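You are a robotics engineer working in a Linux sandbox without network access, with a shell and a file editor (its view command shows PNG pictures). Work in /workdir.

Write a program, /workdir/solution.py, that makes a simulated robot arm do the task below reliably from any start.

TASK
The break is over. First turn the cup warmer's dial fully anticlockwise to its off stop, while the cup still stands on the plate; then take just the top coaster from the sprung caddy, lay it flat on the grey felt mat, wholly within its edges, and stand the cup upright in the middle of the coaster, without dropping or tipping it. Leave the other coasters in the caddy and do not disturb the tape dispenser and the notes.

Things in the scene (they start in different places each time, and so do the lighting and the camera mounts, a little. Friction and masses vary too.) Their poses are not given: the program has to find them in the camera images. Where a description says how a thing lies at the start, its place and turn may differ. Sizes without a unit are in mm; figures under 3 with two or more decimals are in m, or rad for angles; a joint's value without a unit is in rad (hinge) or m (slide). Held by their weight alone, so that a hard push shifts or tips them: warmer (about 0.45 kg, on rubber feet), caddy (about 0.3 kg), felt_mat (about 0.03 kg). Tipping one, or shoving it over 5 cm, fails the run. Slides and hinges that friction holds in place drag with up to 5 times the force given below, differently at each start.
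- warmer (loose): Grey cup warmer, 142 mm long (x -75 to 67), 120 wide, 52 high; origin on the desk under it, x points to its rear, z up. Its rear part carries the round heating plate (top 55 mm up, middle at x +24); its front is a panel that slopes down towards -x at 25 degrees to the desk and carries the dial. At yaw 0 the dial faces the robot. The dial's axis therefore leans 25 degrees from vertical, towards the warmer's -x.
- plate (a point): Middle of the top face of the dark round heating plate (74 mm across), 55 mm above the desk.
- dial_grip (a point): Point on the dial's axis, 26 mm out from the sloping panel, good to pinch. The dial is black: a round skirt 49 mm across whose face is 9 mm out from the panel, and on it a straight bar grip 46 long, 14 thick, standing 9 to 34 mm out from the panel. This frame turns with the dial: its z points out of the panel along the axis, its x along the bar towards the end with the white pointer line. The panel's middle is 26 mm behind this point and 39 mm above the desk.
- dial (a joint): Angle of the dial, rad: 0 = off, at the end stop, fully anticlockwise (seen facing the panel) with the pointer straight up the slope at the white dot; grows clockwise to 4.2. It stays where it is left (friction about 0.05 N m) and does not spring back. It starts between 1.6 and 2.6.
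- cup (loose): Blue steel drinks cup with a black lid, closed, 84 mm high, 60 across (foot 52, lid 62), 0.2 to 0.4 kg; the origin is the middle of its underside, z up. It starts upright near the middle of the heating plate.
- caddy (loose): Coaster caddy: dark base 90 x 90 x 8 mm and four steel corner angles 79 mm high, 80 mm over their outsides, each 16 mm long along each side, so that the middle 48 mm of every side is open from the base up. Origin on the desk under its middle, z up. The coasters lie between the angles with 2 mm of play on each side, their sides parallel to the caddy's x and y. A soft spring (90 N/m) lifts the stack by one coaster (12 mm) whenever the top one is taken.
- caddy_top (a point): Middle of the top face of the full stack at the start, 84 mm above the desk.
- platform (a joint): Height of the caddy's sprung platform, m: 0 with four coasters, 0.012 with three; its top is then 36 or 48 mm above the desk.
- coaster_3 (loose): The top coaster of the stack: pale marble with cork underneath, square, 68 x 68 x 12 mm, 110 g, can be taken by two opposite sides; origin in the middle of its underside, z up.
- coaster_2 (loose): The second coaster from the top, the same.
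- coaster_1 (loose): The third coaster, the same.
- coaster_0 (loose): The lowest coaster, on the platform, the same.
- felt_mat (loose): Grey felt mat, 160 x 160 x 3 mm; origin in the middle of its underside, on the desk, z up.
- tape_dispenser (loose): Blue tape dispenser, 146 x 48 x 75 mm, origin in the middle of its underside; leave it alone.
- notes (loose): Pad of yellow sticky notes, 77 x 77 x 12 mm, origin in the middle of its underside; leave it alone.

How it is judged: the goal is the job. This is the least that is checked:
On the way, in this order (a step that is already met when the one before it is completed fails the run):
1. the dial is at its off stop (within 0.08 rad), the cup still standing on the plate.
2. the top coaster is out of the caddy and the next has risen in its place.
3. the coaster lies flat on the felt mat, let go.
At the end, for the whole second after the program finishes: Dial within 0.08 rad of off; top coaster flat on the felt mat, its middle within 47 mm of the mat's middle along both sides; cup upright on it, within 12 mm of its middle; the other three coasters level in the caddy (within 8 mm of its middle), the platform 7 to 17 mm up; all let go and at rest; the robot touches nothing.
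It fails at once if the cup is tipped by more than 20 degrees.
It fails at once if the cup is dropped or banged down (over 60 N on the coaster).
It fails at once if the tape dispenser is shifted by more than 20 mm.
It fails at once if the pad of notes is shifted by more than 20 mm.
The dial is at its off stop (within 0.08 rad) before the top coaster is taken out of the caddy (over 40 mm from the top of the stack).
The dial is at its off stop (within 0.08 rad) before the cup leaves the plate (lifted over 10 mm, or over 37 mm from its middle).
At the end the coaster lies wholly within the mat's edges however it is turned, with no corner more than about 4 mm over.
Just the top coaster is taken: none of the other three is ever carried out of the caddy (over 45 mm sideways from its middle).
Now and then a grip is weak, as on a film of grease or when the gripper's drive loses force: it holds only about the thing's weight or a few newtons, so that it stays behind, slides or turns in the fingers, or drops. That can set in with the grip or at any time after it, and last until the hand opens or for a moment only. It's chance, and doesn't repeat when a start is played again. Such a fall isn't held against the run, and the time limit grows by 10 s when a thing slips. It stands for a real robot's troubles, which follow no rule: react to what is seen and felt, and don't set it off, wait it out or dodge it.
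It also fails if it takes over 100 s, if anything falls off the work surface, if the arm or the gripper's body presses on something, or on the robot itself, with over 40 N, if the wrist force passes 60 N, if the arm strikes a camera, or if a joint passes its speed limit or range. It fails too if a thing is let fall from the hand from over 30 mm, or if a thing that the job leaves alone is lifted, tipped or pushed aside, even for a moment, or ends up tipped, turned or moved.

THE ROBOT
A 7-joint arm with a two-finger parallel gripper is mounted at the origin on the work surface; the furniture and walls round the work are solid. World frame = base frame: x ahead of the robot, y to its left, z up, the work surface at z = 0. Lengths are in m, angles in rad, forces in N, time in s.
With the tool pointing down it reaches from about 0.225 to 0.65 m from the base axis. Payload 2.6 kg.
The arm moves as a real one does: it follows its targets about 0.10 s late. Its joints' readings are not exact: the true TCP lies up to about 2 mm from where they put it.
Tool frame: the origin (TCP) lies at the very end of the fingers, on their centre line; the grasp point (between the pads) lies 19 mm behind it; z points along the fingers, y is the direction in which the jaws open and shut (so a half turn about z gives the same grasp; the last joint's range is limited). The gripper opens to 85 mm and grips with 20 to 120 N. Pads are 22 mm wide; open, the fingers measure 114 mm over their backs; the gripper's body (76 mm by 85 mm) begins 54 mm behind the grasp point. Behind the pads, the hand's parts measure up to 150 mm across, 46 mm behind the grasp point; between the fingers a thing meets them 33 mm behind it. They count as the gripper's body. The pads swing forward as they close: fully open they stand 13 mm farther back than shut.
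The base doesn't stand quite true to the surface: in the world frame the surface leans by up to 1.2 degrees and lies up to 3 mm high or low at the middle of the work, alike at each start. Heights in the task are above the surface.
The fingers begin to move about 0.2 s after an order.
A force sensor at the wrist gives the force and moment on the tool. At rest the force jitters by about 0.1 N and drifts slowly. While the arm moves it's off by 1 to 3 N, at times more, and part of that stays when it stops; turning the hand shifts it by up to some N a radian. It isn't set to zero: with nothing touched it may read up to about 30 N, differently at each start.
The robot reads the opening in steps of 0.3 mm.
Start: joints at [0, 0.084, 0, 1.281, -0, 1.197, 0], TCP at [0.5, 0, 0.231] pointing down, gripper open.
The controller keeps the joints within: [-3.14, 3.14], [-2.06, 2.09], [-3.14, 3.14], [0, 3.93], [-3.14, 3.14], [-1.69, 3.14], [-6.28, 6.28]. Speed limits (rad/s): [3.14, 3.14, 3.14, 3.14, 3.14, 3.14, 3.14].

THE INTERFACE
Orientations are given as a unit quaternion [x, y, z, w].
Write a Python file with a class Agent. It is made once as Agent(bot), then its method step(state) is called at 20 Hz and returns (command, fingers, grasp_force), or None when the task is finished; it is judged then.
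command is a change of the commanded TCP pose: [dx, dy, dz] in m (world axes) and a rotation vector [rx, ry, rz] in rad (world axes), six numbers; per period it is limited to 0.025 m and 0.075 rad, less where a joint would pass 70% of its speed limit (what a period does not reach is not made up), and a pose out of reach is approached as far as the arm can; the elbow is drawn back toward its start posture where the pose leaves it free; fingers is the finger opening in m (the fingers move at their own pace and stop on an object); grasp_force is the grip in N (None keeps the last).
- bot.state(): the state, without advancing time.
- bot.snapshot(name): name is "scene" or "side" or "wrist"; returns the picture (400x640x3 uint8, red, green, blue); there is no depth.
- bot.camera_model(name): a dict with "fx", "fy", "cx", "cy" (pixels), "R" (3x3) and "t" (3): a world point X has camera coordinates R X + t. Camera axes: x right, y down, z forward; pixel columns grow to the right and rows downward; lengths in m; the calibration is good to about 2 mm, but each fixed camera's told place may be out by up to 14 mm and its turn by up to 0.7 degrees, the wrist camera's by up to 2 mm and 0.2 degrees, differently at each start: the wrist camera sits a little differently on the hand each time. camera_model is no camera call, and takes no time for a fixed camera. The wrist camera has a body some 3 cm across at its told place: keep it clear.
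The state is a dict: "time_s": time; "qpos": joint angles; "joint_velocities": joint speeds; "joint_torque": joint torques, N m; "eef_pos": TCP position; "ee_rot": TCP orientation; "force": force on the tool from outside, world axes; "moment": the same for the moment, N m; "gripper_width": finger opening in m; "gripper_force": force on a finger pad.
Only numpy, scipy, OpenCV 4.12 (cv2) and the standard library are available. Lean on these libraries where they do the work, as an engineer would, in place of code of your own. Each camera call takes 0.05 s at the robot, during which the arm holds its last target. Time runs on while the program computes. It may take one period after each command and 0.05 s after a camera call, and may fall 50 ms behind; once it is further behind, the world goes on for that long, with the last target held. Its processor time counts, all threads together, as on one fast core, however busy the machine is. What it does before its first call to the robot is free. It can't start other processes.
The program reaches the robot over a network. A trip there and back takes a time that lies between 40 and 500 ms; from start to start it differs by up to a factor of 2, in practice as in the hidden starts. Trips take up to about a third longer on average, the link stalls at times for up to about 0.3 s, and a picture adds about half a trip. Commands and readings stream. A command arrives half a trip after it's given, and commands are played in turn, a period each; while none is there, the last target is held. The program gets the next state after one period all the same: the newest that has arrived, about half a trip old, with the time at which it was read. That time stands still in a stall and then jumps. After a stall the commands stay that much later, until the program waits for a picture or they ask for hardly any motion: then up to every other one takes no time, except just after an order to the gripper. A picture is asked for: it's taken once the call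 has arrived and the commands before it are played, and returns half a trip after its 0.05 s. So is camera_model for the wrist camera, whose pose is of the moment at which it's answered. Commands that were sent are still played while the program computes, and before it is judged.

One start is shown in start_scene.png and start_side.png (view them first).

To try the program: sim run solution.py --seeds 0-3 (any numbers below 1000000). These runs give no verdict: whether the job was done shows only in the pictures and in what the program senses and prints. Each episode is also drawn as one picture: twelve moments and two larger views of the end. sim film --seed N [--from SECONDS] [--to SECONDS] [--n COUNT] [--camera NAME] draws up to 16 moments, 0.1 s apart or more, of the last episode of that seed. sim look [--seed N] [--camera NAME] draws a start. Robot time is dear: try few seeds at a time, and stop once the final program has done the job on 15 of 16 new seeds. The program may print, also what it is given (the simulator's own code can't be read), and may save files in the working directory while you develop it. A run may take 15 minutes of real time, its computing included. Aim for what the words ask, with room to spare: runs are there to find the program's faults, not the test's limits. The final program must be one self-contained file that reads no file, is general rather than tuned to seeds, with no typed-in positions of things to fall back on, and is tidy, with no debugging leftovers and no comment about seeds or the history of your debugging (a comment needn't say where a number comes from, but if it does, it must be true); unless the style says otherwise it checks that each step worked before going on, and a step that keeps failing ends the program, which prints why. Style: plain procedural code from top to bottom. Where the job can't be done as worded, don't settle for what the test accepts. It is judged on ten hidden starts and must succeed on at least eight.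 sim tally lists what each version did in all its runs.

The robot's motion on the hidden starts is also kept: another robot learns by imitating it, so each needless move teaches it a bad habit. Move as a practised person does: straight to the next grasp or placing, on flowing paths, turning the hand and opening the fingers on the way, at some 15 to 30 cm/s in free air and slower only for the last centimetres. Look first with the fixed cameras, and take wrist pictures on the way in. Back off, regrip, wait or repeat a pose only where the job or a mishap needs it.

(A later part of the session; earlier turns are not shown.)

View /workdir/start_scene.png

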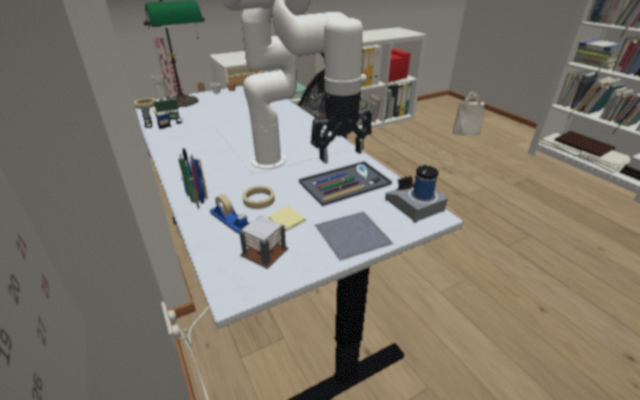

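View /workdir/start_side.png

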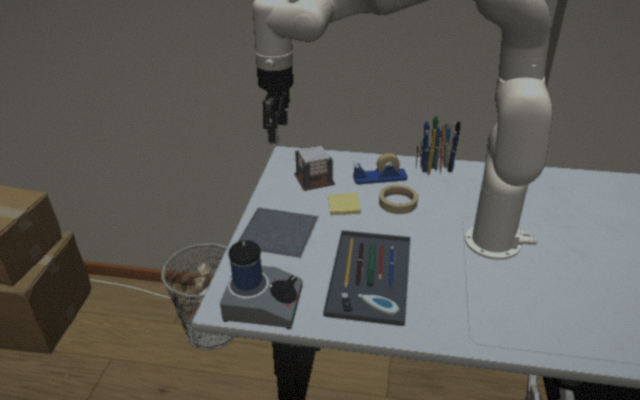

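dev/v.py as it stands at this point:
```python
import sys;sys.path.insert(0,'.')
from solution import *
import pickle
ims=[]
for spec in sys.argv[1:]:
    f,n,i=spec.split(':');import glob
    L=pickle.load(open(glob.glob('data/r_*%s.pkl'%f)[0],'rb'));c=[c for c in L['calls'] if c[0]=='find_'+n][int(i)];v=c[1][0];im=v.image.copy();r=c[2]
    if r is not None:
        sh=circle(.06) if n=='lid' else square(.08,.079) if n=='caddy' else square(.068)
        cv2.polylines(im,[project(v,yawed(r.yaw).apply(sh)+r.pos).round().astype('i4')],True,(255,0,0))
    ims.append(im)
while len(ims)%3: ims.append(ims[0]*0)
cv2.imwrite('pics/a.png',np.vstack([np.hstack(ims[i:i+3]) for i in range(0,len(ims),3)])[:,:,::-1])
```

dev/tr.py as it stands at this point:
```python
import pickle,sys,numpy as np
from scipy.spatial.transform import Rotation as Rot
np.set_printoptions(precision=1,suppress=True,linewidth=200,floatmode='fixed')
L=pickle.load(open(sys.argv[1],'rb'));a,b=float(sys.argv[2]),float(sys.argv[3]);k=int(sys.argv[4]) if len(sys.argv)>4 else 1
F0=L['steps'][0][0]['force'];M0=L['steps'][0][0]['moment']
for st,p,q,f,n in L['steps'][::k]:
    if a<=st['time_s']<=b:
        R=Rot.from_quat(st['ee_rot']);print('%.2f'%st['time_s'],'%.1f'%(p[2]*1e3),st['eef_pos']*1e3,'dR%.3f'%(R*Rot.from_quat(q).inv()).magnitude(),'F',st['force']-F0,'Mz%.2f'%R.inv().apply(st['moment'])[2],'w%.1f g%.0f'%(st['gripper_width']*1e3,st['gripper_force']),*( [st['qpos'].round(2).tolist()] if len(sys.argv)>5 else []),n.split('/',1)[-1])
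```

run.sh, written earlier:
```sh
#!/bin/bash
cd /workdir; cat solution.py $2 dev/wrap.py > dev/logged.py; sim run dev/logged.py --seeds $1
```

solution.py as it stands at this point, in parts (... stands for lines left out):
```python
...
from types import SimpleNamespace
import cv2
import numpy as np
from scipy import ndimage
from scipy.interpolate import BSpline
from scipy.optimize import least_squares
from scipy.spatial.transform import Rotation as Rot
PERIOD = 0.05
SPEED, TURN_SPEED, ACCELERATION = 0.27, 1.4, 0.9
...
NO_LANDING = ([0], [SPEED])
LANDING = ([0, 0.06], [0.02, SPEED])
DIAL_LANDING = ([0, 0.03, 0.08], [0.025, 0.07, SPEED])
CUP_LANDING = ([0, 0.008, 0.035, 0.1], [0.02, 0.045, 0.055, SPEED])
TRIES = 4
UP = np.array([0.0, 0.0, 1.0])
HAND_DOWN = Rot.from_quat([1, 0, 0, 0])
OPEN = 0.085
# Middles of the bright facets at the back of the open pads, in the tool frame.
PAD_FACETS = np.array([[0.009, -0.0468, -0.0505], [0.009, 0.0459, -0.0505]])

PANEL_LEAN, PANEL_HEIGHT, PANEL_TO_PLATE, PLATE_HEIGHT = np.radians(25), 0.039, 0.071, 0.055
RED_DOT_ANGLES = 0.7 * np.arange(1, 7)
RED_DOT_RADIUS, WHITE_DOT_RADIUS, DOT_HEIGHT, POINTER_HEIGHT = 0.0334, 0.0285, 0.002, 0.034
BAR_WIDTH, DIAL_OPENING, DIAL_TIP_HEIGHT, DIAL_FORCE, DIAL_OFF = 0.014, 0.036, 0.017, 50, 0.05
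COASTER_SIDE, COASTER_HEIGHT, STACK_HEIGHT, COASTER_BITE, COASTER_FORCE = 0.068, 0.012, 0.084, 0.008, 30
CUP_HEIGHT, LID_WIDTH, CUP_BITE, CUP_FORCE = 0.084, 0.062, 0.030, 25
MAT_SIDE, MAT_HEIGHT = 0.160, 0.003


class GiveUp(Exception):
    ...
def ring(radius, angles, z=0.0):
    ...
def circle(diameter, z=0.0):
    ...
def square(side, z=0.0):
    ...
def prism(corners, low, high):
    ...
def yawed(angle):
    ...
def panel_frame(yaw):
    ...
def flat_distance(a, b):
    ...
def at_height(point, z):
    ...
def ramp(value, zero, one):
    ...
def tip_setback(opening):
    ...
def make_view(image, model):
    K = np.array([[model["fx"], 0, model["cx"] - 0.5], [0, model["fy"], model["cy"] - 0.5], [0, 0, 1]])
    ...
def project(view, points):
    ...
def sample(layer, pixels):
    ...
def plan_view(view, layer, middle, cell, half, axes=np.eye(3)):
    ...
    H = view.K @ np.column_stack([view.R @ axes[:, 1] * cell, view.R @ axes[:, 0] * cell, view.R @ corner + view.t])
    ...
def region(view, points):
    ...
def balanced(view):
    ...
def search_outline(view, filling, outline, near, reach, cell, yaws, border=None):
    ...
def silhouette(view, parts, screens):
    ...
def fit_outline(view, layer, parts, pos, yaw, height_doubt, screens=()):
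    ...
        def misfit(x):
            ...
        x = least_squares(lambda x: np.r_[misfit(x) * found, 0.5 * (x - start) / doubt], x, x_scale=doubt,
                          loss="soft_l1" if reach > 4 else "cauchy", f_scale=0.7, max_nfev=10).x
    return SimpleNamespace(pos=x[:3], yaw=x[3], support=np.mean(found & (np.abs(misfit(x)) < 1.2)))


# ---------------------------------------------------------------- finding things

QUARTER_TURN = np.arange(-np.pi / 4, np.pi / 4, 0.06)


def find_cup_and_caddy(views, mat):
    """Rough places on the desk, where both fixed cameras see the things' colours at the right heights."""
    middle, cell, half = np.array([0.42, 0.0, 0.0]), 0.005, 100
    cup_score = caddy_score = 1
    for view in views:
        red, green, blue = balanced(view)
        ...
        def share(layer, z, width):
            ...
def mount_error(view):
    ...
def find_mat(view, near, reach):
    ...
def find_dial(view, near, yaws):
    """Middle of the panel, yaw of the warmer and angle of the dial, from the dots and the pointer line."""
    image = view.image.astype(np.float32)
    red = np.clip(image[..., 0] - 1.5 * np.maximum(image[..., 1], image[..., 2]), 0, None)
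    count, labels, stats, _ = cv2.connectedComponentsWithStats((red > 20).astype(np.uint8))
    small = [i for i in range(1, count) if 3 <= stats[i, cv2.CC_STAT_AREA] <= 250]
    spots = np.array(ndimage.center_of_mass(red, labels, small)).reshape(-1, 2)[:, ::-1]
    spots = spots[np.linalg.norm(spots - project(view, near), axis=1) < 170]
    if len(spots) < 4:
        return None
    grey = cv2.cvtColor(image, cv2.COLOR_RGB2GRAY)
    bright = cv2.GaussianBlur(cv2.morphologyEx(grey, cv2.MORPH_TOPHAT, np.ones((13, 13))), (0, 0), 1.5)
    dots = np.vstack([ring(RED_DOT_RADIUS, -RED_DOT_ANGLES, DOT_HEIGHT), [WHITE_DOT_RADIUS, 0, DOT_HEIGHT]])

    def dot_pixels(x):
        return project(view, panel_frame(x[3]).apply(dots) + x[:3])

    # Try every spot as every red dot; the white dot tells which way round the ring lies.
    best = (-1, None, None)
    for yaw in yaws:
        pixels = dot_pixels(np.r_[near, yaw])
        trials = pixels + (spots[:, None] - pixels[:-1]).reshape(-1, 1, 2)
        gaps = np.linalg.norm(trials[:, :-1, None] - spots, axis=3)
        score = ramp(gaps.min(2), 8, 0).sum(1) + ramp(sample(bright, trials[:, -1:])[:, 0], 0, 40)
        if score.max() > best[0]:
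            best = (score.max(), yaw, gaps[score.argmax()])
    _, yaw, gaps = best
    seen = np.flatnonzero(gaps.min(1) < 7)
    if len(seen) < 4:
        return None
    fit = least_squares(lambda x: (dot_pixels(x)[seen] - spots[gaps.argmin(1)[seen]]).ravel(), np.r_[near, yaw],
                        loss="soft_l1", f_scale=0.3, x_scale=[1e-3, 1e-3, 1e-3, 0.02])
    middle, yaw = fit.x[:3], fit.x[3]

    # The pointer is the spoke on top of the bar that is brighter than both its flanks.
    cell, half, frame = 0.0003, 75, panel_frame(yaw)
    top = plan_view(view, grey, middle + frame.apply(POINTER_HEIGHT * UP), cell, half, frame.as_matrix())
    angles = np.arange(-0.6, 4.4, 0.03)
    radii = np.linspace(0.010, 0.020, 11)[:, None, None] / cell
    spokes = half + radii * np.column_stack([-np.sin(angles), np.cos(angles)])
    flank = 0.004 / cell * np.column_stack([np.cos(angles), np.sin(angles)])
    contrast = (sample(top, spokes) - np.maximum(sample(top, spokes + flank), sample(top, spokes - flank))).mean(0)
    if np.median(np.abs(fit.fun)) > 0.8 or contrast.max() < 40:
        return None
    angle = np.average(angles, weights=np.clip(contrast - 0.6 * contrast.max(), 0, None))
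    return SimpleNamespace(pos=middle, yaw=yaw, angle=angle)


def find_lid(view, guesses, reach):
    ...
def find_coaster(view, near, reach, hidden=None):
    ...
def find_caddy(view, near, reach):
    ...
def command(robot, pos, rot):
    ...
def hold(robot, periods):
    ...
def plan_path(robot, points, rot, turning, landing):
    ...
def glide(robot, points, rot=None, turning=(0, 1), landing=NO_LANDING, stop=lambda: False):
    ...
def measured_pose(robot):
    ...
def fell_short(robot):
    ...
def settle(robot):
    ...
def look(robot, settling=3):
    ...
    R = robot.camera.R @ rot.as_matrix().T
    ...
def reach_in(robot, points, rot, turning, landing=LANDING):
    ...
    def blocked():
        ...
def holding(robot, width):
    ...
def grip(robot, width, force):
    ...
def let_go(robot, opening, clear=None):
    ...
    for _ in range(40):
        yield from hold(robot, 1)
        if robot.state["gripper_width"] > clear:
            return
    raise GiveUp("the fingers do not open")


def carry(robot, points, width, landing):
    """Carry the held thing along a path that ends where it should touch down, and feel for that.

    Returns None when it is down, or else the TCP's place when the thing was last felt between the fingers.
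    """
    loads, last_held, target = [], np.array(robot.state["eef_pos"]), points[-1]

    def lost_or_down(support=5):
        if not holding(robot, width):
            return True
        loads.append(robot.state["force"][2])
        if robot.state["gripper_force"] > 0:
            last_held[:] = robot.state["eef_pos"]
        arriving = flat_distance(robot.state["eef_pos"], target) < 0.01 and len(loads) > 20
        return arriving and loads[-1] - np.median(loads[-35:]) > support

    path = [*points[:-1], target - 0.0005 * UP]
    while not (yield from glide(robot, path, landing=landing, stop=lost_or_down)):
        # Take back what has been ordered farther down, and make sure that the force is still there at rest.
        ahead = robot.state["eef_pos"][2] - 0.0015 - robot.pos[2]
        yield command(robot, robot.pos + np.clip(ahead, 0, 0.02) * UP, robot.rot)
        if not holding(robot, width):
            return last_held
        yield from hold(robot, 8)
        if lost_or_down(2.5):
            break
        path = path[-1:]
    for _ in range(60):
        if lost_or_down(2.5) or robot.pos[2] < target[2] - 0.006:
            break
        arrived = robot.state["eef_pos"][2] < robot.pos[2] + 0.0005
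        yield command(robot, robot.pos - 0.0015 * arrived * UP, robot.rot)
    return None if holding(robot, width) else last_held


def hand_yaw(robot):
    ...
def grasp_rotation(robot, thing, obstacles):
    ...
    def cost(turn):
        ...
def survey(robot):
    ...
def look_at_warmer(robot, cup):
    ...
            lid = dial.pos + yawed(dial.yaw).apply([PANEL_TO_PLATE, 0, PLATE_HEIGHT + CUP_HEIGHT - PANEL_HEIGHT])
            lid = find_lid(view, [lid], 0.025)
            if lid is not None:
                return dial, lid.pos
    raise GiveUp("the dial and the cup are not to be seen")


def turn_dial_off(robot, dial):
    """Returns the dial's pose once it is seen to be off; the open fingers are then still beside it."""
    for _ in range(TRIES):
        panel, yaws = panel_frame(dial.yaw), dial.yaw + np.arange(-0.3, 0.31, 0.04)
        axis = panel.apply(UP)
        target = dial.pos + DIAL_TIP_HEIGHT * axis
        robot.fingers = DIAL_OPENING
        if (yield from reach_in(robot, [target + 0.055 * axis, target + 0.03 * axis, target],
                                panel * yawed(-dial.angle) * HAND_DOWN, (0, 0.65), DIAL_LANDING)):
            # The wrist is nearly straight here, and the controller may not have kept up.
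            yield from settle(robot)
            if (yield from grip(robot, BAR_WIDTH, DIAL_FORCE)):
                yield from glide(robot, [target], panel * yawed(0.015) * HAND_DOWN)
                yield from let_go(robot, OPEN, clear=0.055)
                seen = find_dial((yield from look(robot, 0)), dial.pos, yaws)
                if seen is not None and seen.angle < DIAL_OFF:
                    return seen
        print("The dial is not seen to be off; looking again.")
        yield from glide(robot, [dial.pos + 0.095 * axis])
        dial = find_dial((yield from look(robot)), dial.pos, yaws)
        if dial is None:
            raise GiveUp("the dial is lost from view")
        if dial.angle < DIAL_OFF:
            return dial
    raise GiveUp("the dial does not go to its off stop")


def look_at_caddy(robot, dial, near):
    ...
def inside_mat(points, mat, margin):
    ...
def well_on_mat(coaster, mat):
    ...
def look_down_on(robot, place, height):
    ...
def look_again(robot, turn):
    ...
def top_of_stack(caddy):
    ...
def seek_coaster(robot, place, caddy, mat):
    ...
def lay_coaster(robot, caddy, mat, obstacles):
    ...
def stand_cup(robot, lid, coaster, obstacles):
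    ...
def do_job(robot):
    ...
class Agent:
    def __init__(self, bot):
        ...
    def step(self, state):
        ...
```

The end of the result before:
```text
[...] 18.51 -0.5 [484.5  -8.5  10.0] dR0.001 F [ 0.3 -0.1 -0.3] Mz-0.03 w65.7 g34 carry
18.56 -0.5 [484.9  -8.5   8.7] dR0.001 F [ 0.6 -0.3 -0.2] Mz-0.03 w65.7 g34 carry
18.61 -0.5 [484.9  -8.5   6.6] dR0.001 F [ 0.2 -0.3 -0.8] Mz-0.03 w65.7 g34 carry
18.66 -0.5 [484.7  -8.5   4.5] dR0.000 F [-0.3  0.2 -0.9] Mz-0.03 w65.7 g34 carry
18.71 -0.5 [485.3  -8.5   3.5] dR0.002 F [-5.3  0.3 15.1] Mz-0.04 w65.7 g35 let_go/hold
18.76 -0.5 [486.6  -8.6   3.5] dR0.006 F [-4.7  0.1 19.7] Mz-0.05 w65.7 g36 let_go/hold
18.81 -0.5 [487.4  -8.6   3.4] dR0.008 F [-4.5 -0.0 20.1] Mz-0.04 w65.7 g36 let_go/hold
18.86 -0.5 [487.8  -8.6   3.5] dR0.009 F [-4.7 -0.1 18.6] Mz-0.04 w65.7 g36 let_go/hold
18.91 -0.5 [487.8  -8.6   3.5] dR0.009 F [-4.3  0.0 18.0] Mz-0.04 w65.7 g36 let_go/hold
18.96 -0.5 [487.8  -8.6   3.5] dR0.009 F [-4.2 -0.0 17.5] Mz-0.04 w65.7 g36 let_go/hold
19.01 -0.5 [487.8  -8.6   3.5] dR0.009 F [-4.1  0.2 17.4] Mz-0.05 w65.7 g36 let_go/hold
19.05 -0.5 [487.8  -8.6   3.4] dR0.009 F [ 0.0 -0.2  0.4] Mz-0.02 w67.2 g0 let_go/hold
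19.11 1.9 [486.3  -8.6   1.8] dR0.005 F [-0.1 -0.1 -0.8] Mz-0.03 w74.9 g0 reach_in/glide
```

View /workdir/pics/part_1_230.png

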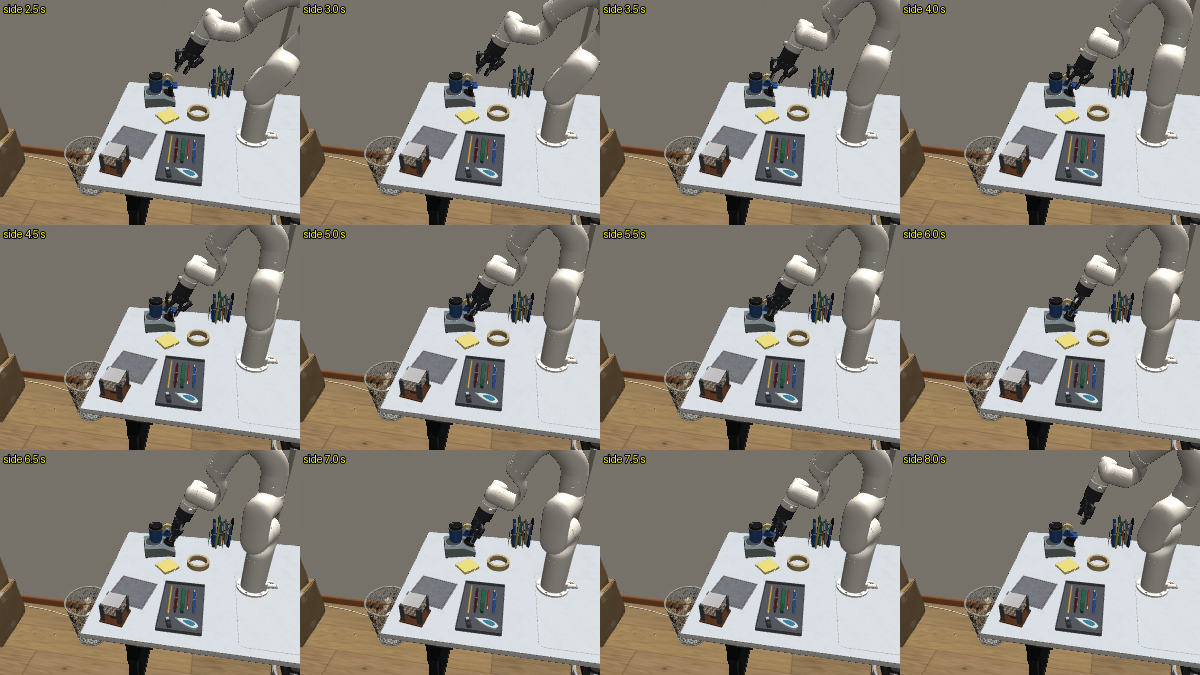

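```bash
cd /workdir; python3 - <<'E'
s=open('solution.py').read()
def rep(a,b):
    global s
    assert s.count(a)==1,(s.count(a),a); s=s.replace(a,b)
def span(a,b,new):
    global s
    i=s.index(a);j=s.index(b,i);s=s[:i]+new+s[j:]
span('def turn_dial_off','        print("The dial is not seen','''def wind_down(robot, dial):
    """Turn the gripped dial to its stop. Returns its pose as seen there, or None if it is not seen to be off."""
    axis = panel_frame(dial.yaw).apply(UP)
    # A stiff dial drags the warmer round with it: press on its feet a little, and turn on by what is left.
    yield command(robot, robot.pos - 0.0012 * axis, robot.rot)
    for _ in range(TRIES):
        yield from glide(robot, [robot.pos], Rot.from_rotvec((dial.angle + 0.015) * axis) * robot.rot)
        dial = find_dial((yield from look(robot)), dial.pos, dial.yaw + NEARBY_YAWS)
        if dial is None or dial.angle < DIAL_OFF:
            return dial
        if not holding(robot, BAR_WIDTH):
            break
    return None


def turn_dial_off(robot, dial):
    """Returns the dial's pose once it is off and let go."""
    for _ in range(TRIES):
        panel = panel_frame(dial.yaw)
        axis = panel.apply(UP)
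        target = dial.pos + DIAL_TIP_HEIGHT * axis
        if (yield from reach_in(robot, [target + 0.055 * axis, target + 0.03 * axis, target],
                                panel * yawed(-dial.angle) * HAND_DOWN, (0, 0.65), DIAL_LANDING)):
            # The wrist is nearly straight here, and the controller may not have kept up.
            yield from settle(robot)
            if (yield from grip(robot, BAR_WIDTH, DIAL_FORCE)):
                off = yield from wind_down(robot, dial)
                yield from let_go(robot, DIAL_OPENING)
                if off is not None:
                    return off
        robot.fingers = DIAL_OPENING
''')
rep("dial.pos, yaws)\n        if dial is None:","dial.pos, dial.yaw + NEARBY_YAWS)\n        if dial is None:")
rep("QUARTER_TURN = np.arange(-np.pi / 4, np.pi / 4, 0.06)\n","QUARTER_TURN = np.arange(-np.pi / 4, np.pi / 4, 0.06)\nNEARBY_YAWS = np.arange(-0.3, 0.31, 0.04)\n")
rep("0.017, 50, 0.05","0.018, 50, 0.04")
rep('''        # Take back what has been ordered farther down, and make sure that the force is still there at rest.
        ahead = robot.state["eef_pos"][2] - 0.0015 - robot.pos[2]
        yield command(robot, robot.pos + np.clip(ahead, 0, 0.02) * UP, robot.rot)
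        if not holding(robot, width):
            return last_held
''','''        yield ease_off(robot)
        if not holding(robot, width):
            return last_held
        # An early touch counts only if the force is still there at rest.
''')
rep('''    return None if holding(robot, width) else last_held''','''    yield ease_off(robot)
    return None if holding(robot, width) else last_held''')
rep("def carry(",'''def ease_off(robot):
    """Take back what has been ordered below the hand's present height, but for a light pressure."""
    ahead = robot.state["eef_pos"][2] - 0.0015 - robot.pos[2]
    return command(robot, robot.pos + np.clip(ahead, 0, 0.02) * UP, robot.rot)


def carry(''')
open('solution.py','w').write(s)
E
awk 'length>120{print FILENAME": "FNR}' solution.py
for s in 103 230 10 231; do dev/run.sh $s | grep -v -e mount_error -e find_coaster -e find_mat -e find_cup -e "1 run" -e drawn > /tmp/o$s & done; wait; cat /tmp/o103 /tmp/o230 /tmp/o10 /tmp/o231
```

```text
seed 103: ran (26.59 s, 0.23 s of it while the program computed)
  peaks (forces smoothed over 0.04 s; joint_speed as a share of its limit): {'wrist_N': 9.76, 'joint_speed': 0.7}
  printed:
    2.77 find_dial (pos=([0.4357, 0.1894, 0.0431]), yaw=(0.18659977376493736), angle=(2.590439105483186)) 20ms
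    2.77 find_lid (pos=([0.5075, 0.2006, 0.1427]), yaw=(0.10427413421587474), support=(0.9868421052631579)) 26ms
    7.97 find_dial (pos=([0.4379, 0.19  , 0.0421]), yaw=(0.21329686032272652), angle=(0.016527064204959013)) 15ms
    11.09 find_caddy (pos=([ 0.5083, -0.2173, -0.0018]), yaw=(0.2818617218186539), support=(1.0)) 106ms
    19.88 find_lid (pos=([0.5093, 0.2029, 0.1411]), yaw=(0.018147246032018814), support=(0.8157894736842105)) 22ms
    The cup is not in the middle of the coaster; fetching it again.
    25.26 find_lid (pos=([ 0.4857, -0.0074,  0.0975]), yaw=(-0.03307242887139098), support=(0.9605263157894737)) 20ms
    Done: the dial is off and the cup stands on the coaster on the mat.
    /workdir/data/r_1799215124769.pkl
seed 230: ran (24.26 s, 0.28 s of it while the program computed)
  peaks (forces smoothed over 0.04 s; joint_speed as a share of its limit): {'wrist_N': 15.73, 'joint_speed': 0.44}
  printed:
    2.82 find_dial (pos=([ 0.3744, -0.223 ,  0.0382]), yaw=(0.25626386182664174), angle=(1.6204434915026742)) 25ms
    2.82 find_lid (pos=([ 0.4328, -0.2146,  0.1362]), yaw=(0.0848538871188668), support=(0.974025974025974)) 28ms
    6.71 find_dial None 10ms
    The dial is not seen to be off; looking again.
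    8.01 find_dial (pos=([ 0.3747, -0.2226,  0.0368]), yaw=(0.26078645735166384), angle=(0.008107042862654361)) 17ms
    11.01 find_caddy (pos=([0.5059, 0.2491, 0.0031]), yaw=(-0.13932373241119086), support=(0.9732142857142857)) 124ms
    22.92 find_lid (pos=([0.4772, 0.1025, 0.0979]), yaw=(-0.018095349265911057), support=(0.9078947368421053)) 25ms
    Done: the dial is off and the cup stands on the coaster on the mat.
    /workdir/data/r_1799215104667.pkl
seed 10: ran (25.11 s, 0.25 s of it while the program computed)
  peaks (forces smoothed over 0.04 s; joint_speed as a share of its limit): {'wrist_N': 9.65, 'joint_speed': 0.44}
  printed:
    2.79 find_dial (pos=([ 0.4545, -0.2059,  0.0387]), yaw=(-0.16495725354447235), angle=(2.398337203722664)) 21ms
    2.79 find_lid (pos=([ 0.5255, -0.2159,  0.138 ]), yaw=(-0.04792613244269484), support=(0.9605263157894737)) 26ms
    8.39 find_dial None 9ms
    The dial is not seen to be off; looking again.
    9.68 find_dial (pos=([ 0.4552, -0.2055,  0.0378]), yaw=(-0.15577155561240846), angle=(0.022213349024856274)) 16ms
    12.33 find_caddy (pos=([0.5339, 0.2063, 0.0026]), yaw=(0.3233829480184747), support=(0.9907407407407407)) 113ms
    23.77 find_lid (pos=([0.4783, 0.0202, 0.0974]), yaw=(-0.0030753930334761117), support=(0.9342105263157895)) 25ms
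    Done: the dial is off and the cup stands on the coaster on the mat.
    /workdir/data/r_1799215106184.pkl
seed 231: ran (25.32 s, 0.31 s of it while the program computed)
  peaks (forces smoothed over 0.04 s; joint_speed as a share of its limit): {'wrist_N': 15.12, 'joint_speed': 0.45}
  printed:
    3.02 find_dial (pos=([ 0.3991, -0.2004,  0.0388]), yaw=(-0.037750346339187224), angle=(2.536600238555091)) 25ms
    3.02 find_lid (pos=([ 0.4668, -0.2005,  0.1377]), yaw=(0.0842875079157198), support=(0.9743589743589743)) 28ms
    8.38 find_dial None 9ms
    The dial is not seen to be off; looking again.
    9.76 find_dial (pos=([ 0.3991, -0.1999,  0.0376]), yaw=(-0.03336498865999266), angle=(0.015105773275763021)) 17ms
    12.59 find_caddy (pos=([0.5257, 0.2211, 0.0032]), yaw=(-0.2768758607608645), support=(0.9819819819819819)) 129ms
    23.94 find_lid (pos=([ 0.5178, -0.0216,  0.0977]), yaw=(0.0015189274475135718), support=(0.9342105263157895)) 24ms
    Done: the dial is off and the cup stands on the coaster on the mat.
    /workdir/data/r_1799215104313.pkl
```

```bash
cd /workdir; python3 dev/v.py 4769:dial:1 4667:dial:1 6184:dial:1;  python3 dev/tr.py data/r_1799215124769.pkl 17.6 19.6 | cut -c1-120
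```

View /workdir/pics/a.png

```text
17.62 107.0 [509.5 203.3 108.0] dR0.001 F [ 0.1  0.1 -0.3] Mz-0.03 w85.0 g0 grip/hold
17.68 107.0 [509.5 203.2 107.3] dR0.001 F [-0.1  0.1 -0.4] Mz-0.03 w85.0 g0 grip/hold
17.73 107.0 [509.5 203.2 107.2] dR0.001 F [0.1 0.2 0.1] Mz-0.03 w85.0 g0 grip/hold
17.78 107.0 [509.6 203.3 107.3] dR0.001 F [ 0.1  0.2 -0.0] Mz-0.02 w83.5 g0 grip/hold
17.83 107.0 [509.6 203.3 107.4] dR0.001 F [0.0 0.3 0.0] Mz-0.02 w77.2 g0 grip/hold
17.88 107.0 [509.6 203.3 107.4] dR0.001 F [-0.0  0.2  0.0] Mz-0.02 w70.6 g0 grip/hold
17.93 107.0 [509.7 203.2 107.5] dR0.001 F [ 0.2 -0.0  0.2] Mz-0.03 w63.4 g0 grip/hold
17.98 108.6 [510.0 203.4 108.0] dR0.002 F [-0.0 -0.1 -1.1] Mz-0.03 w61.1 g27 carry/glide
18.03 112.3 [510.0 203.4 107.9] dR0.002 F [0.3 0.1 1.1] Mz-0.03 w61.1 g28 carry/glide
18.07 118.2 [510.0 203.4 107.9] dR0.002 F [0.4 0.1 1.3] Mz-0.03 w61.1 g28 carry/glide
18.13 126.3 [509.9 203.4 108.0] dR0.002 F [ 0.4  0.3 -1.0] Mz-0.03 w61.1 g27 carry/glide
18.15 133.7 [509.8 203.3 108.1] dR0.001 F [ 0.2  0.0 -1.9] Mz-0.02 w61.1 g28 carry/glide
18.15 138.9 [509.8 203.3 108.1] dR0.001 F [ 0.2  0.0 -1.9] Mz-0.02 w61.1 g28 carry/glide
18.15 141.9 [509.8 203.3 108.1] dR0.001 F [ 0.2  0.0 -1.9] Mz-0.02 w61.1 g28 carry/glide
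18.15 143.6 [509.8 203.3 108.1] dR0.001 F [ 0.2  0.0 -1.9] Mz-0.02 w61.1 g28 carry/glide
18.15 145.1 [509.8 203.3 108.1] dR0.001 F [ 0.2  0.0 -1.9] Mz-0.02 w61.1 g28 carry/glide
18.43 146.4 [509.6 203.3 118.6] dR0.001 F [ 0.2  0.2 -1.3] Mz-0.03 w60.8 g28 carry/glide
18.48 147.4 [509.6 203.3 118.6] dR0.001 F [ 0.7  0.4 -2.3] Mz-0.02 w60.8 g28 carry/glide
18.52 148.3 [508.8 203.0 120.1] dR0.003 F [ 0.4 -0.9 -3.5] Mz-0.03 w60.8 g28 carry/glide
18.58 148.9 [508.4 202.8 126.1] dR0.005 F [-0.1 -0.5 -2.2] Mz-0.02 w60.6 g27 carry/glide
18.63 149.4 [508.8 203.0 132.7] dR0.003 F [-0.2  0.0 -1.4] Mz-0.03 w59.7 g27 carry/glide
18.68 149.4 [510.4 203.5 139.9] dR0.004 F [0.5 0.1 1.1] Mz-0.02 w52.8 g0 carry
18.73 150.7 [510.6 203.1 143.6] dR0.005 F [-0.3  0.9  1.0] Mz-0.02 w50.2 g0 look_down_on/glide
18.78 153.9 [510.0 201.3 145.3] dR0.004 F [0.0 1.2 0.2] Mz-0.03 w49.9 g0 look_down_on/glide
18.83 158.9 [509.1 197.4 146.5] dR0.004 F [ 0.2  1.0 -0.0] Mz-0.03 w49.9 g0 look_down_on/glide
18.88 164.3 [508.2 191.1 147.4] dR0.004 F [-0.8  1.3  0.2] Mz-0.04 w49.9 g0 look_down_on/glide
18.93 168.9 [507.3 184.1 148.1] dR0.004 F [-0.6  1.6 -0.0] Mz-0.03 w49.9 g0 look_down_on/glide
18.98 172.8 [505.9 171.6 148.9] dR0.004 F [ 0.4  1.6 -0.2] Mz-0.03 w49.9 g0 look_down_on/glide
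19.03 175.5 [504.6 159.2 149.5] dR0.003 F [-1.9 -1.4 -0.3] Mz-0.03 w49.9 g0 look_down_on/glide
19.08 176.8 [503.9 149.8 149.8] dR0.002 F [-1.1 -2.6 -0.7] Mz-0.03 w49.9 g0 look_down_on/glide
19.13 177.4 [503.6 145.9 150.5] dR0.004 F [ 0.4 -1.5 -0.5] Mz-0.04 w49.9 g0 look_down_on/glide
19.18 177.6 [503.4 145.4 152.0] dR0.004 F [ 0.2 -0.2 -0.8] Mz-0.03 w49.9 g0 look_down_on/glide
19.23 177.6 [503.2 146.5 155.2] dR0.003 F [-0.5 -0.6 -0.8] Mz-0.03 w49.9 g0 look_down_on/glide
19.28 177.7 [503.4 148.9 159.8] dR0.002 F [-0.1 -0.3 -0.3] Mz-0.02 w56.0 g0 look_down_on/glide
19.33 177.7 [504.0 152.9 164.9] dR0.002 F [0.2 0.3 0.0] Mz-0.02 w63.1 g0 look_down_on/look/hold
19.38 177.7 [504.9 158.9 169.7] dR0.003 F [ 0.5 -0.6  0.5] Mz-0.02 w70.0 g0 look_down_on/look/hold
19.43 177.7 [505.9 165.7 173.1] dR0.003 F [-1.0 -1.0  0.8] Mz-0.03 w75.8 g0 look_down_on/look/hold
19.48 176.6 [507.1 176.9 176.4] dR0.003 F [-0.5 -0.4  1.3] Mz-0.01 w83.2 g0 reach_in/glide
```

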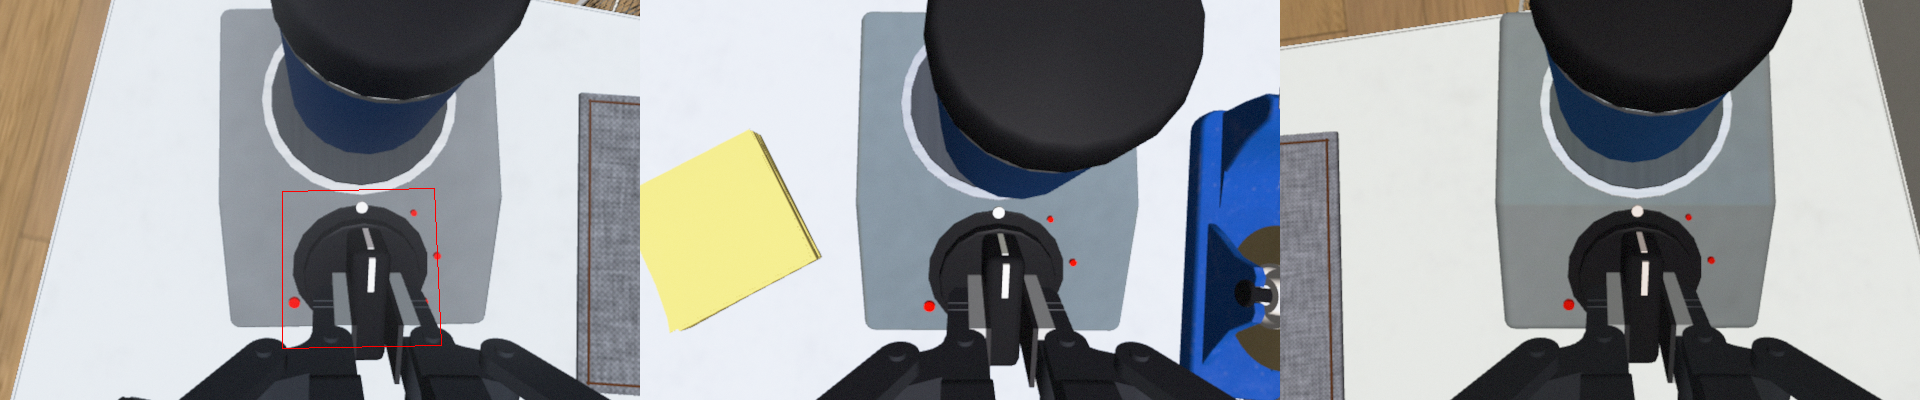

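```bash
cd /workdir; python3 - <<'E'
s=open('solution.py').read()
def rep(a,b):
    global s
    assert s.count(a)==1,(s.count(a),a); s=s.replace(a,b)
def span(a,b,new):
    global s
    i=s.index(a);j=s.index(b,i);s=s[:i]+new+s[j:]
rep("len(spots) < 4","len(spots) < 3");rep("len(seen) < 4","len(seen) < 3")
span("    fit = least_squares(lambda x: (dot_pixels","\n    # The pointer is",'''    pose, matches = np.r_[near, yaw], spots[gaps.argmin(1)[seen]]
    for loss in ("soft_l1", "cauchy"):
        fit = least_squares(lambda x: (dot_pixels(x)[seen] - matches).ravel(), pose, loss=loss, f_scale=0.3,
                            x_scale=[1e-3, 1e-3, 1e-3, 0.02])
        pose = fit.x
    middle, yaw = pose[:3], pose[3]
''')
open('solution.py','w').write(s)
E
cat > dev/t14.py <<'E'
import sys;sys.path.insert(0,'.')
from solution import *
import pickle,glob
np.set_printoptions(precision=4,suppress=True,linewidth=200)
for f in sorted(glob.glob('data/r_*')):
    L=pickle.load(open(f,'rb'));o=[]
    for n,a,r,t in L['calls']:
        if n=='find_dial':
            q=find_dial(*a);o.append('None' if q is None else '%s y%.3f a%.3f'%(q.pos,q.yaw,q.angle) if r is None else 'd%.1f dy%.3f a%.3f'%(np.linalg.norm(q.pos-r.pos)*1e3,q.yaw-r.yaw,q.angle))
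    print(f[-8:],*o,sep=' | ')
E
python3 dev/t14.py; python3 -m pyflakes solution.py 2>&1 | head; sed -n '1,/--- moving/p' solution.py
```

```text
3502.pkl | d0.0 dy-0.000 a2.337 | d0.0 dy-0.001 a0.007
4801.pkl | d0.0 dy-0.000 a2.493 | d0.0 dy-0.001 a0.016
7194.pkl | d0.0 dy0.000 a2.336 | d0.0 dy-0.001 a0.013
8079.pkl | d0.0 dy-0.000 a2.397 | d0.0 dy-0.001 a0.025
9277.pkl | d0.3 dy-0.001 a1.828 | d0.0 dy-0.001 a0.017
0233.pkl | d0.0 dy0.000 a2.251 | d0.0 dy-0.000 a0.010
6433.pkl | d0.0 dy-0.000 a1.950 | d0.1 dy-0.001 a0.028
7144.pkl | d0.0 dy0.000 a2.076 | d0.0 dy-0.000 a0.020
9506.pkl | d0.0 dy0.000 a1.814 | d0.0 dy-0.000 a0.014
3984.pkl | d0.2 dy-0.000 a2.039 | d0.0 dy-0.001 a0.026
0275.pkl | d0.1 dy-0.000 a1.679 | d0.0 dy-0.001 a0.017
0036.pkl | d0.0 dy-0.000 a2.163 | d0.0 dy-0.001 a0.016
8097.pkl | d0.1 dy-0.000 a1.679 | d0.8 dy-0.001 a0.476 | d0.0 dy-0.000 a0.481 | d0.0 dy0.000 a0.019
4259.pkl | d0.0 dy-0.000 a2.397 | d0.0 dy-0.001 a0.026
8683.pkl | d0.0 dy0.000 a1.814 | d0.0 dy-0.000 a0.014
2096.pkl | d0.0 dy0.000 a1.815 | d0.0 dy-0.000 a0.014
6286.pkl | d0.3 dy-0.004 a1.650 | d0.0 dy0.000 a0.474 | d0.0 dy0.000 a0.480 | d0.0 dy-0.000 a0.021
0355.pkl | d0.1 dy-0.000 a2.454 | d0.0 dy-0.002 a0.024
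7247.pkl | d0.0 dy-0.000 a1.620 | d0.0 dy-0.001 a0.008
7720.pkl | d0.0 dy0.000 a2.008 | d0.0 dy-0.001 a0.010
1414.pkl | d0.0 dy0.000 a2.590 | d0.0 dy-0.001 a0.059 | d0.0 dy-0.000 a0.053 | d0.0 dy-0.000 a0.011
4313.pkl | d0.0 dy-0.000 a2.537 | [ 0.4005 -0.2     0.0381] y-0.031 a0.016 | d0.0 dy-0.000 a0.016
4667.pkl | d0.0 dy-0.000 a1.620 | [ 0.3757 -0.2224  0.0372] y0.261 a0.006 | d0.0 dy-0.000 a0.009
6184.pkl | d0.0 dy-0.000 a2.399 | [ 0.4562 -0.2059  0.0385] y-0.154 a0.020 | d0.0 dy-0.001 a0.023
4769.pkl | d0.0 dy0.000 a2.590 | d0.1 dy-0.002 a0.020
"""Turn the cup warmer off, lay the top coaster on the felt mat and stand the cup on it.

The fixed cameras tell roughly where things are, and a wrist picture on the way in tells exactly.
The job is one generator, do_job, that yields a command per period. Lengths are in m, angles in rad.
"""
from types import SimpleNamespace

import cv2
import numpy as np
from scipy import ndimage
from scipy.interpolate import BSpline
from scipy.optimize import least_squares
from scipy.spatial.transform import Rotation as Rot

PERIOD = 0.05
SPEED, TURN_SPEED, ACCELERATION = 0.27, 1.4, 0.9
# Speed limits near the end of a path: the distances left, and the speeds there.
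NO_LANDING = ([0], [SPEED])
LANDING = ([0, 0.06], [0.02, SPEED])
DIAL_LANDING = ([0, 0.03, 0.08], [0.025, 0.07, SPEED])
CUP_LANDING = ([0, 0.008, 0.035, 0.1], [0.02, 0.045, 0.055, SPEED])
TRIES = 4

UP = np.array([0.0, 0.0, 1.0])
HAND_DOWN = Rot.from_quat([1, 0, 0, 0])
OPEN = 0.085
# Middles of the bright facets at the back of the open pads, in the tool frame.
PAD_FACETS = np.array([[0.009, -0.0468, -0.0505], [0.009, 0.0459, -0.0505]])

PANEL_LEAN, PANEL_HEIGHT, PANEL_TO_PLATE, PLATE_HEIGHT = np.radians(25), 0.039, 0.071, 0.055
RED_DOT_ANGLES = 0.7 * np.arange(1, 7)
RED_DOT_RADIUS, WHITE_DOT_RADIUS, DOT_HEIGHT, POINTER_HEIGHT = 0.0334, 0.0285, 0.002, 0.034
BAR_WIDTH, DIAL_OPENING, DIAL_TIP_HEIGHT, DIAL_FORCE, DIAL_OFF = 0.014, 0.036, 0.018, 50, 0.04
COASTER_SIDE, COASTER_HEIGHT, STACK_HEIGHT, COASTER_BITE, COASTER_FORCE = 0.068, 0.012, 0.084, 0.008, 30
CUP_HEIGHT, LID_WIDTH, CUP_BITE, CUP_FORCE = 0.084, 0.062, 0.030, 25
MAT_SIDE, MAT_HEIGHT = 0.160, 0.003


class GiveUp(Exception):
    """A step keeps failing."""


# ---------------------------------------------------------------- geometry

def ring(radius, angles, z=0.0):
    return np.stack([radius * np.cos(angles), radius * np.sin(angles), np.full(np.shape(angles), z)], -1)


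def circle(diameter, z=0.0):
    return ring(diameter / 2, np.arange(36) * np.pi / 18, z)


def square(side, z=0.0):
    return ring(side / np.sqrt(2), np.pi / 4 + np.pi / 2 * np.arange(4), z)


def prism(corners, low, high):
    return np.array([[x, y, z] for x, y, *_ in corners for z in (low, high)])


def yawed(angle):
    return Rot.from_rotvec(angle * UP)


def panel_frame(yaw):
    """The dial's panel: x up the slope, z along the dial's axis."""
    return Rot.from_euler("ZY", [yaw, -PANEL_LEAN])


def flat_distance(a, b):
    return np.linalg.norm((a - b)[..., :2], axis=-1)


def at_height(point, z):
    return np.r_[point[:2], z]


def ramp(value, zero, one):
    return np.clip((value - zero) / (one - zero), 0, 1)


def tip_setback(opening):
    """How far the fingertips stand behind the TCP: they swing on a link, 13 mm back when fully open."""
    return 0.0572 - np.sqrt(0.0575 ** 2 - (opening / 2 - 0.0055) ** 2)


# ---------------------------------------------------------------- pictures

def make_view(image, model):
    K = np.array([[model["fx"], 0, model["cx"] - 0.5], [0, model["fy"], model["cy"] - 0.5], [0, 0, 1]])
    return SimpleNamespace(image=image, K=K, R=np.array(model["R"]), t=np.array(model["t"]))


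def project(view, points):
    p = (points @ view.R.T + view.t) @ view.K.T
    return p[..., :2] / p[..., 2:]


def sample(layer, pixels):
    pixels = pixels.astype(np.float32)
    return cv2.remap(layer, pixels[..., 0], pixels[..., 1], cv2.INTER_LINEAR, borderMode=cv2.BORDER_REPLICATE)


def plan_view(view, layer, middle, cell, half, axes=np.eye(3)):
    """Resample a picture on a plane, half cells each way from middle; rows run along x, columns along y."""
    corner = middle - half * cell * (axes[:, 0] + axes[:, 1])
    H = view.K @ np.column_stack([view.R @ axes[:, 1] * cell, view.R @ axes[:, 0] * cell, view.R @ corner + view.t])
    return cv2.warpPerspective(layer, H, (2 * half + 1,) * 2, flags=cv2.INTER_LINEAR | cv2.WARP_INVERSE_MAP)


def region(view, points):
    """Mask of the convex hull of some points."""
    mask = np.zeros(view.image.shape[:2], np.uint8)
    return cv2.fillConvexPoly(mask, cv2.convexHull(project(view, points).round().astype(np.int32)), 1) > 0


def balanced(view):
    """Red, green and blue, scaled so that the darkest parts are near 0 and the white desk is 1."""
    pixels = view.image[::4, ::4].reshape(-1, 3).astype(np.float32)
    black = 0.8 * np.percentile(pixels.max(1), 1)
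    white = np.median(pixels[pixels.min(1) > 0.82 * np.percentile(pixels.min(1), 95)], axis=0)
    return cv2.split(((view.image - black) / (white - black)).astype(np.float32))


def search_outline(view, filling, outline, near, reach, cell, yaws, border=None):
    """The pose near a point at which a level outline best holds filling and is ringed by border; 1 is a full score."""
    half, span = int(np.linalg.norm(outline[:, :2], axis=1).max() / cell) + 5, int(reach / cell)
    layers = np.dstack([filling, 1 - filling if border is None else border]).astype(np.float32)
    plan = plan_view(view, layers, near, cell, span + half)
    best = SimpleNamespace(score=-np.inf)
    for yaw in yaws:
        inside = np.zeros((2 * half + 1,) * 2, np.float32)
        corners = (yawed(yaw).apply(outline)[:, 1::-1] / cell + half) * 16
        cv2.fillConvexPoly(inside, corners.round().astype(np.int32), 1, cv2.LINE_8, 4)
        band = cv2.dilate(inside, cv2.getStructuringElement(cv2.MORPH_ELLIPSE, (5, 5))) - inside
        score = cv2.matchTemplate(plan, np.dstack([3 * inside / inside.sum(), band / band.sum()]), cv2.TM_CCORR) - 3
        peak = np.unravel_index(score.argmax(), score.shape)
        if score[peak] > best.score:
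            best = SimpleNamespace(pos=near + cell * np.r_[np.array(peak) - span, 0], yaw=yaw, score=score[peak])
    return best


def silhouette(view, parts, screens):
    """Points on the joint outline of convex parts that no screen hides, and the outward normals in the picture."""
    hulls = [part[cv2.convexHull(project(view, part).astype(np.float32), returnPoints=False)[:, 0]]
             for part in parts + screens]
    polygons = [project(view, hull).astype(np.float32) for hull in hulls]
    points, normals = [], []
    for hull, polygon in zip(hulls[:len(parts)], polygons):
        for a, b, side in zip(hull, np.roll(hull, -1, 0), np.roll(polygon, -1, 0) - polygon):
            length = np.linalg.norm(side)
            count = int(length / 4)
            for point in a + np.outer((np.arange(count) + 0.5) / max(count, 1), b - a):
                u, v = project(view, point)
                in_picture = 5 < u < view.image.shape[1] - 5 and 5 < v < view.image.shape[0] - 5
                if in_picture and all(p is polygon or cv2.pointPolygonTest(p, (u, v), True) < -2 for p in polygons):
                    points.append(point)
                    normals.append([side[1] / length, -side[0] / length])
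    return np.array(points), np.array(normals)


def fit_outline(view, layer, parts, pos, yaw, height_doubt, screens=()):
    """Refine the pose of a thing that is darker in layer than its surroundings; support is the share that fits."""
    x = start = np.r_[pos, yaw]
    doubt = np.array([0.05, 0.05, height_doubt, 0.3])
    for reach in (11, 6, 4, 2.5):
        turn = yawed(x[3])
        points, outward = silhouette(view, *([turn.apply(p) + x[:3] for p in group] for group in (parts, screens)))
        if len(points) < 20:
            return SimpleNamespace(pos=pos, yaw=yaw, support=0)
        pixels, points = project(view, points), turn.inv().apply(points - x[:3])
        offsets = np.arange(-reach - 1, reach + 1.1, 0.25)
        rays = pixels[:, None] + offsets[:, None] * outward[:, None]
        profile = np.mean([sample(layer, rays + k * outward[:, None, ::-1] * [1, -1]) for k in (-1, 0, 1)], axis=0)
        rise = 4 * ndimage.gaussian_filter1d(profile, 2.5, axis=1, order=1)
        nearest = (np.minimum(rise, 0.03) + 0.1 * rise - 0.015 * np.abs(offsets) / reach).argmax(1)
        rise *= np.abs(offsets - offsets[nearest, None]) < 1.1
        shift = offsets[rise.argmax(1)]
        found = (rise.max(1) > 0.015) & (np.abs(shift) <= reach)

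        def misfit(x):
            return ((project(view, yawed(x[3]).apply(points) + x[:3]) - pixels) * outward).sum(1) - shift

        x = least_squares(lambda x: np.r_[misfit(x) * found, 0.5 * (x - start) / doubt], x, x_scale=doubt,
                          loss="soft_l1" if reach > 4 else "cauchy", f_scale=0.7, max_nfev=10).x
    return SimpleNamespace(pos=x[:3], yaw=x[3], support=np.mean(found & (np.abs(misfit(x)) < 1.2)))


# ---------------------------------------------------------------- finding things

QUARTER_TURN = np.arange(-np.pi / 4, np.pi / 4, 0.06)
NEARBY_YAWS = np.arange(-0.3, 0.31, 0.04)


def find_cup_and_caddy(views, mat):
    """Rough places on the desk, where both fixed cameras see the things' colours at the right heights."""
    middle, cell, half = np.array([0.42, 0.0, 0.0]), 0.005, 100
    cup_score = caddy_score = 1
    for view in views:
        red, green, blue = balanced(view)
        # Most of the camera's mounting error shows as a shift of the mat.
        felt = ramp(green, 0.92, 0.8) * ramp(green, 0.25, 0.4)
        shift = search_outline(view, felt, square(MAT_SIDE), mat.pos, 0.05, 0.003, [mat.yaw]).pos - mat.pos
        total = red + green + blue + 0.15
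        bluish = ramp((blue - red) / total, 0.05, 0.13)
        dark = ramp(np.maximum(red, blue), 0.55, 0.35) * (1 - bluish)
        brown = ramp((red - green) / total, 0.07, 0.12) * ramp((green - blue) / total, 0, 0.02) * ramp(red, 0.8, 0.7)
        pale = ramp(green, 0.55, 0.75)

        def share(layer, z, width):
            return cv2.blur(plan_view(view, layer, middle + shift + z * UP, cell, half), (int(width / cell),) * 2)

        cup = share(bluish, PLATE_HEIGHT + 0.037, 0.046) * share(dark, PLATE_HEIGHT + CUP_HEIGHT, 0.046)
        caddy = share(brown, 0.008, 0.096) * share(dark, 0.04, 0.096) * share(pale, STACK_HEIGHT, 0.056)
        cup_score = cup_score * (cv2.GaussianBlur(cup, (0, 0), 3) + 1e-2)
        caddy_score = caddy_score * (cv2.GaussianBlur(caddy, (0, 0), 3) + 1e-3)
    return [middle + cell * np.r_[np.array(np.unravel_index(score.argmax(), score.shape)) - half, 0]
            for score in (cup_score, caddy_score)]


def mount_error(view):
    """How far the wrist camera sits from its told place, by the open pads. view is in the tool frame."""
    grey = cv2.cvtColor(view.image, cv2.COLOR_RGB2GRAY).astype(np.float32)
    seen = []
    for u, v in project(view, PAD_FACETS).round().astype(int):
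        patch = grey[v - 18:v + 19, u - 20:u + 21]
        core = cv2.blur(patch, (7, 7))[9:-9, 9:-9]
        row, column = np.unravel_index(core.argmax(), core.shape)
        labels, _ = ndimage.label(patch > 0.72 * core.max())
        facet = labels == labels[row + 9, column + 9]
        if not 80 < facet.sum() < 260:
            return np.zeros(3)
        seen.append(np.array(ndimage.center_of_mass(facet))[::-1] + [u - 20, v - 18])
    error = least_squares(lambda e: (project(view, PAD_FACETS - e) - seen).ravel(), np.zeros(3), x_scale=1e-3).x
    return error if np.abs(error).max() < 0.004 else np.zeros(3)


def find_mat(view, near, reach):
    """Middle of the mat's top and its yaw."""
    red, green, blue = balanced(view)
    grey = (red + green + blue) / 3
    smooth = cv2.blur(grey, (5, 5))
    weave = cv2.blur(np.minimum(np.abs(cv2.blur(grey, (2, 2)) - smooth), 0.03), (5, 5))
    tint = np.abs(cv2.blur(red - blue, (5, 5)))
    felt = ramp(smooth, 0.25, 0.35) * ramp(smooth, 0.92, 0.85) * ramp(tint, 0.15, 0.1) * ramp(weave, 0.003, 0.006)
    rough = search_outline(view, felt, square(MAT_SIDE), near, reach, 0.004, QUARTER_TURN)
    mat = fit_outline(view, grey, [square(MAT_SIDE)], rough.pos, rough.yaw, 0.005)
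    return mat if mat.support > 0.6 else None


def find_dial(view, near, yaws):
    """Middle of the panel, yaw of the warmer and angle of the dial, from the dots and the pointer line."""
    image = view.image.astype(np.float32)
    red = np.clip(image[..., 0] - 1.5 * np.maximum(image[..., 1], image[..., 2]), 0, None)
    count, labels, stats, _ = cv2.connectedComponentsWithStats((red > 20).astype(np.uint8))
    small = [i for i in range(1, count) if 3 <= stats[i, cv2.CC_STAT_AREA] <= 250]
    spots = np.array(ndimage.center_of_mass(red, labels, small)).reshape(-1, 2)[:, ::-1]
    spots = spots[np.linalg.norm(spots - project(view, near), axis=1) < 170]
    if len(spots) < 3:
        return None
    grey = cv2.cvtColor(image, cv2.COLOR_RGB2GRAY)
    bright = cv2.GaussianBlur(cv2.morphologyEx(grey, cv2.MORPH_TOPHAT, np.ones((13, 13))), (0, 0), 1.5)
    dots = np.vstack([ring(RED_DOT_RADIUS, -RED_DOT_ANGLES, DOT_HEIGHT), [WHITE_DOT_RADIUS, 0, DOT_HEIGHT]])

    def dot_pixels(x):
        return project(view, panel_frame(x[3]).apply(dots) + x[:3])

    # Try every spot as every red dot; the white dot tells which way round the ring lies.
    best = (-1, None, None)
    for yaw in yaws:
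        pixels = dot_pixels(np.r_[near, yaw])
        trials = pixels + (spots[:, None] - pixels[:-1]).reshape(-1, 1, 2)
        gaps = np.linalg.norm(trials[:, :-1, None] - spots, axis=3)
        score = ramp(gaps.min(2), 8, 0).sum(1) + ramp(sample(bright, trials[:, -1:])[:, 0], 0, 40)
        if score.max() > best[0]:
            best = (score.max(), yaw, gaps[score.argmax()])
    _, yaw, gaps = best
    seen = np.flatnonzero(gaps.min(1) < 7)
    if len(seen) < 3:
        return None
    pose, matches = np.r_[near, yaw], spots[gaps.argmin(1)[seen]]
    for loss in ("soft_l1", "cauchy"):
        fit = least_squares(lambda x: (dot_pixels(x)[seen] - matches).ravel(), pose, loss=loss, f_scale=0.3,
                            x_scale=[1e-3, 1e-3, 1e-3, 0.02])
        pose = fit.x
    middle, yaw = pose[:3], pose[3]

    # The pointer is the spoke on top of the bar that is brighter than both its flanks.
    cell, half, frame = 0.0003, 75, panel_frame(yaw)
    top = plan_view(view, grey, middle + frame.apply(POINTER_HEIGHT * UP), cell, half, frame.as_matrix())
    angles = np.arange(-0.6, 4.4, 0.03)
    radii = np.linspace(0.010, 0.020, 11)[:, None, None] / cell
    spokes = half + radii * np.column_stack([-np.sin(angles), np.cos(angles)])
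    flank = 0.004 / cell * np.column_stack([np.cos(angles), np.sin(angles)])
    contrast = (sample(top, spokes) - np.maximum(sample(top, spokes + flank), sample(top, spokes - flank))).mean(0)
    if np.median(np.abs(fit.fun)) > 0.8 or contrast.max() < 40:
        return None
    angle = np.average(angles, weights=np.clip(contrast - 0.6 * contrast.max(), 0, None))
    return SimpleNamespace(pos=middle, yaw=yaw, angle=angle)


def find_lid(view, guesses, reach):
    """Middle of the top of the upright cup, near one of the guesses: a black disc with blue beneath it."""
    red, _, blue = balanced(view)
    level = np.maximum(red, blue)
    bluish = cv2.blur((blue - red) / (np.abs(blue + red) + 0.1), (3, 3))
    shape = np.vstack([circle(LID_WIDTH - 0.002), circle(LID_WIDTH, -0.010)])
    lids = []
    for near in guesses:
        black = ramp(level, 0.45, 0.33) * ramp(bluish, 0.25, 0.15)
        for _ in range(2):
            rough = search_outline(view, black, circle(LID_WIDTH), near - 0.005 * UP, reach, 0.0015, [0])
            lid = fit_outline(view, np.minimum(level, 0.6), [shape], rough.pos + 0.005 * UP, 0, 0.004)
            to_camera = at_height(-view.R.T @ view.t - lid.pos, 0)
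            body = lid.pos + 0.03 * to_camera / np.linalg.norm(to_camera) - np.outer([0.025, 0.035, 0.045, 0.055], UP)
            if lid.support > 0.6 and sample(bluish, project(view, body)[None]).mean() > 0.15:
                lids.append(lid)
                break
            black[region(view, circle(LID_WIDTH) + rough.pos)] = 0
    return max(lids, key=lambda lid: lid.support, default=None)


def find_coaster(view, near, reach, hidden=None):
    """Middle of the top, and yaw, of a coaster at near's height: a pale square with an edge all round it."""
    blur = 0.0008 * view.K[0, 0] / (view.R @ near + view.t)[2]
    colour = cv2.GaussianBlur(np.dstack(balanced(view)), (0, 0), blur)
    slope = np.sqrt((cv2.Sobel(colour, -1, 1, 0) ** 2 + cv2.Sobel(colour, -1, 0, 1) ** 2).mean(2)) * blur / 8
    pale = ramp(colour.min(2), 0.5, 0.65)
    plain = pale * ramp(slope, 0.010, 0.005)
    filling = 0.8 * pale + 0.2 * plain
    if hidden is not None:
        filling[region(view, hidden)] = 0
    coaster = search_outline(view, filling, square(COASTER_SIDE - 0.004), near, reach, 0.0012, QUARTER_TURN, 1 - plain)
    return coaster if coaster.score > 0.6 else None


def find_caddy(view, near, reach):
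    """Origin and yaw of the caddy: the top coaster tells where to fit the caddy's dark outline."""
    top = find_coaster(view, near + STACK_HEIGHT * UP, reach)
    if top is None:
        return None
    post = prism(np.array([[40, 40], [24, 40], [24, 36], [36, 24], [40, 24]]) / 1000, 0.008, 0.079)
    parts = [prism(square(0.090), 0, 0.008)] + [yawed(k * np.pi / 2).apply(post) for k in range(4)]
    stack = prism(square(COASTER_SIDE + 0.003), 0.036, STACK_HEIGHT)
    caddy = fit_outline(view, sum(balanced(view)) / 3, parts, top.pos - STACK_HEIGHT * UP, top.yaw, 0.005, [stack])
    return caddy if caddy.support > 0.6 else None


# ---------------------------------------------------------------- moving
```

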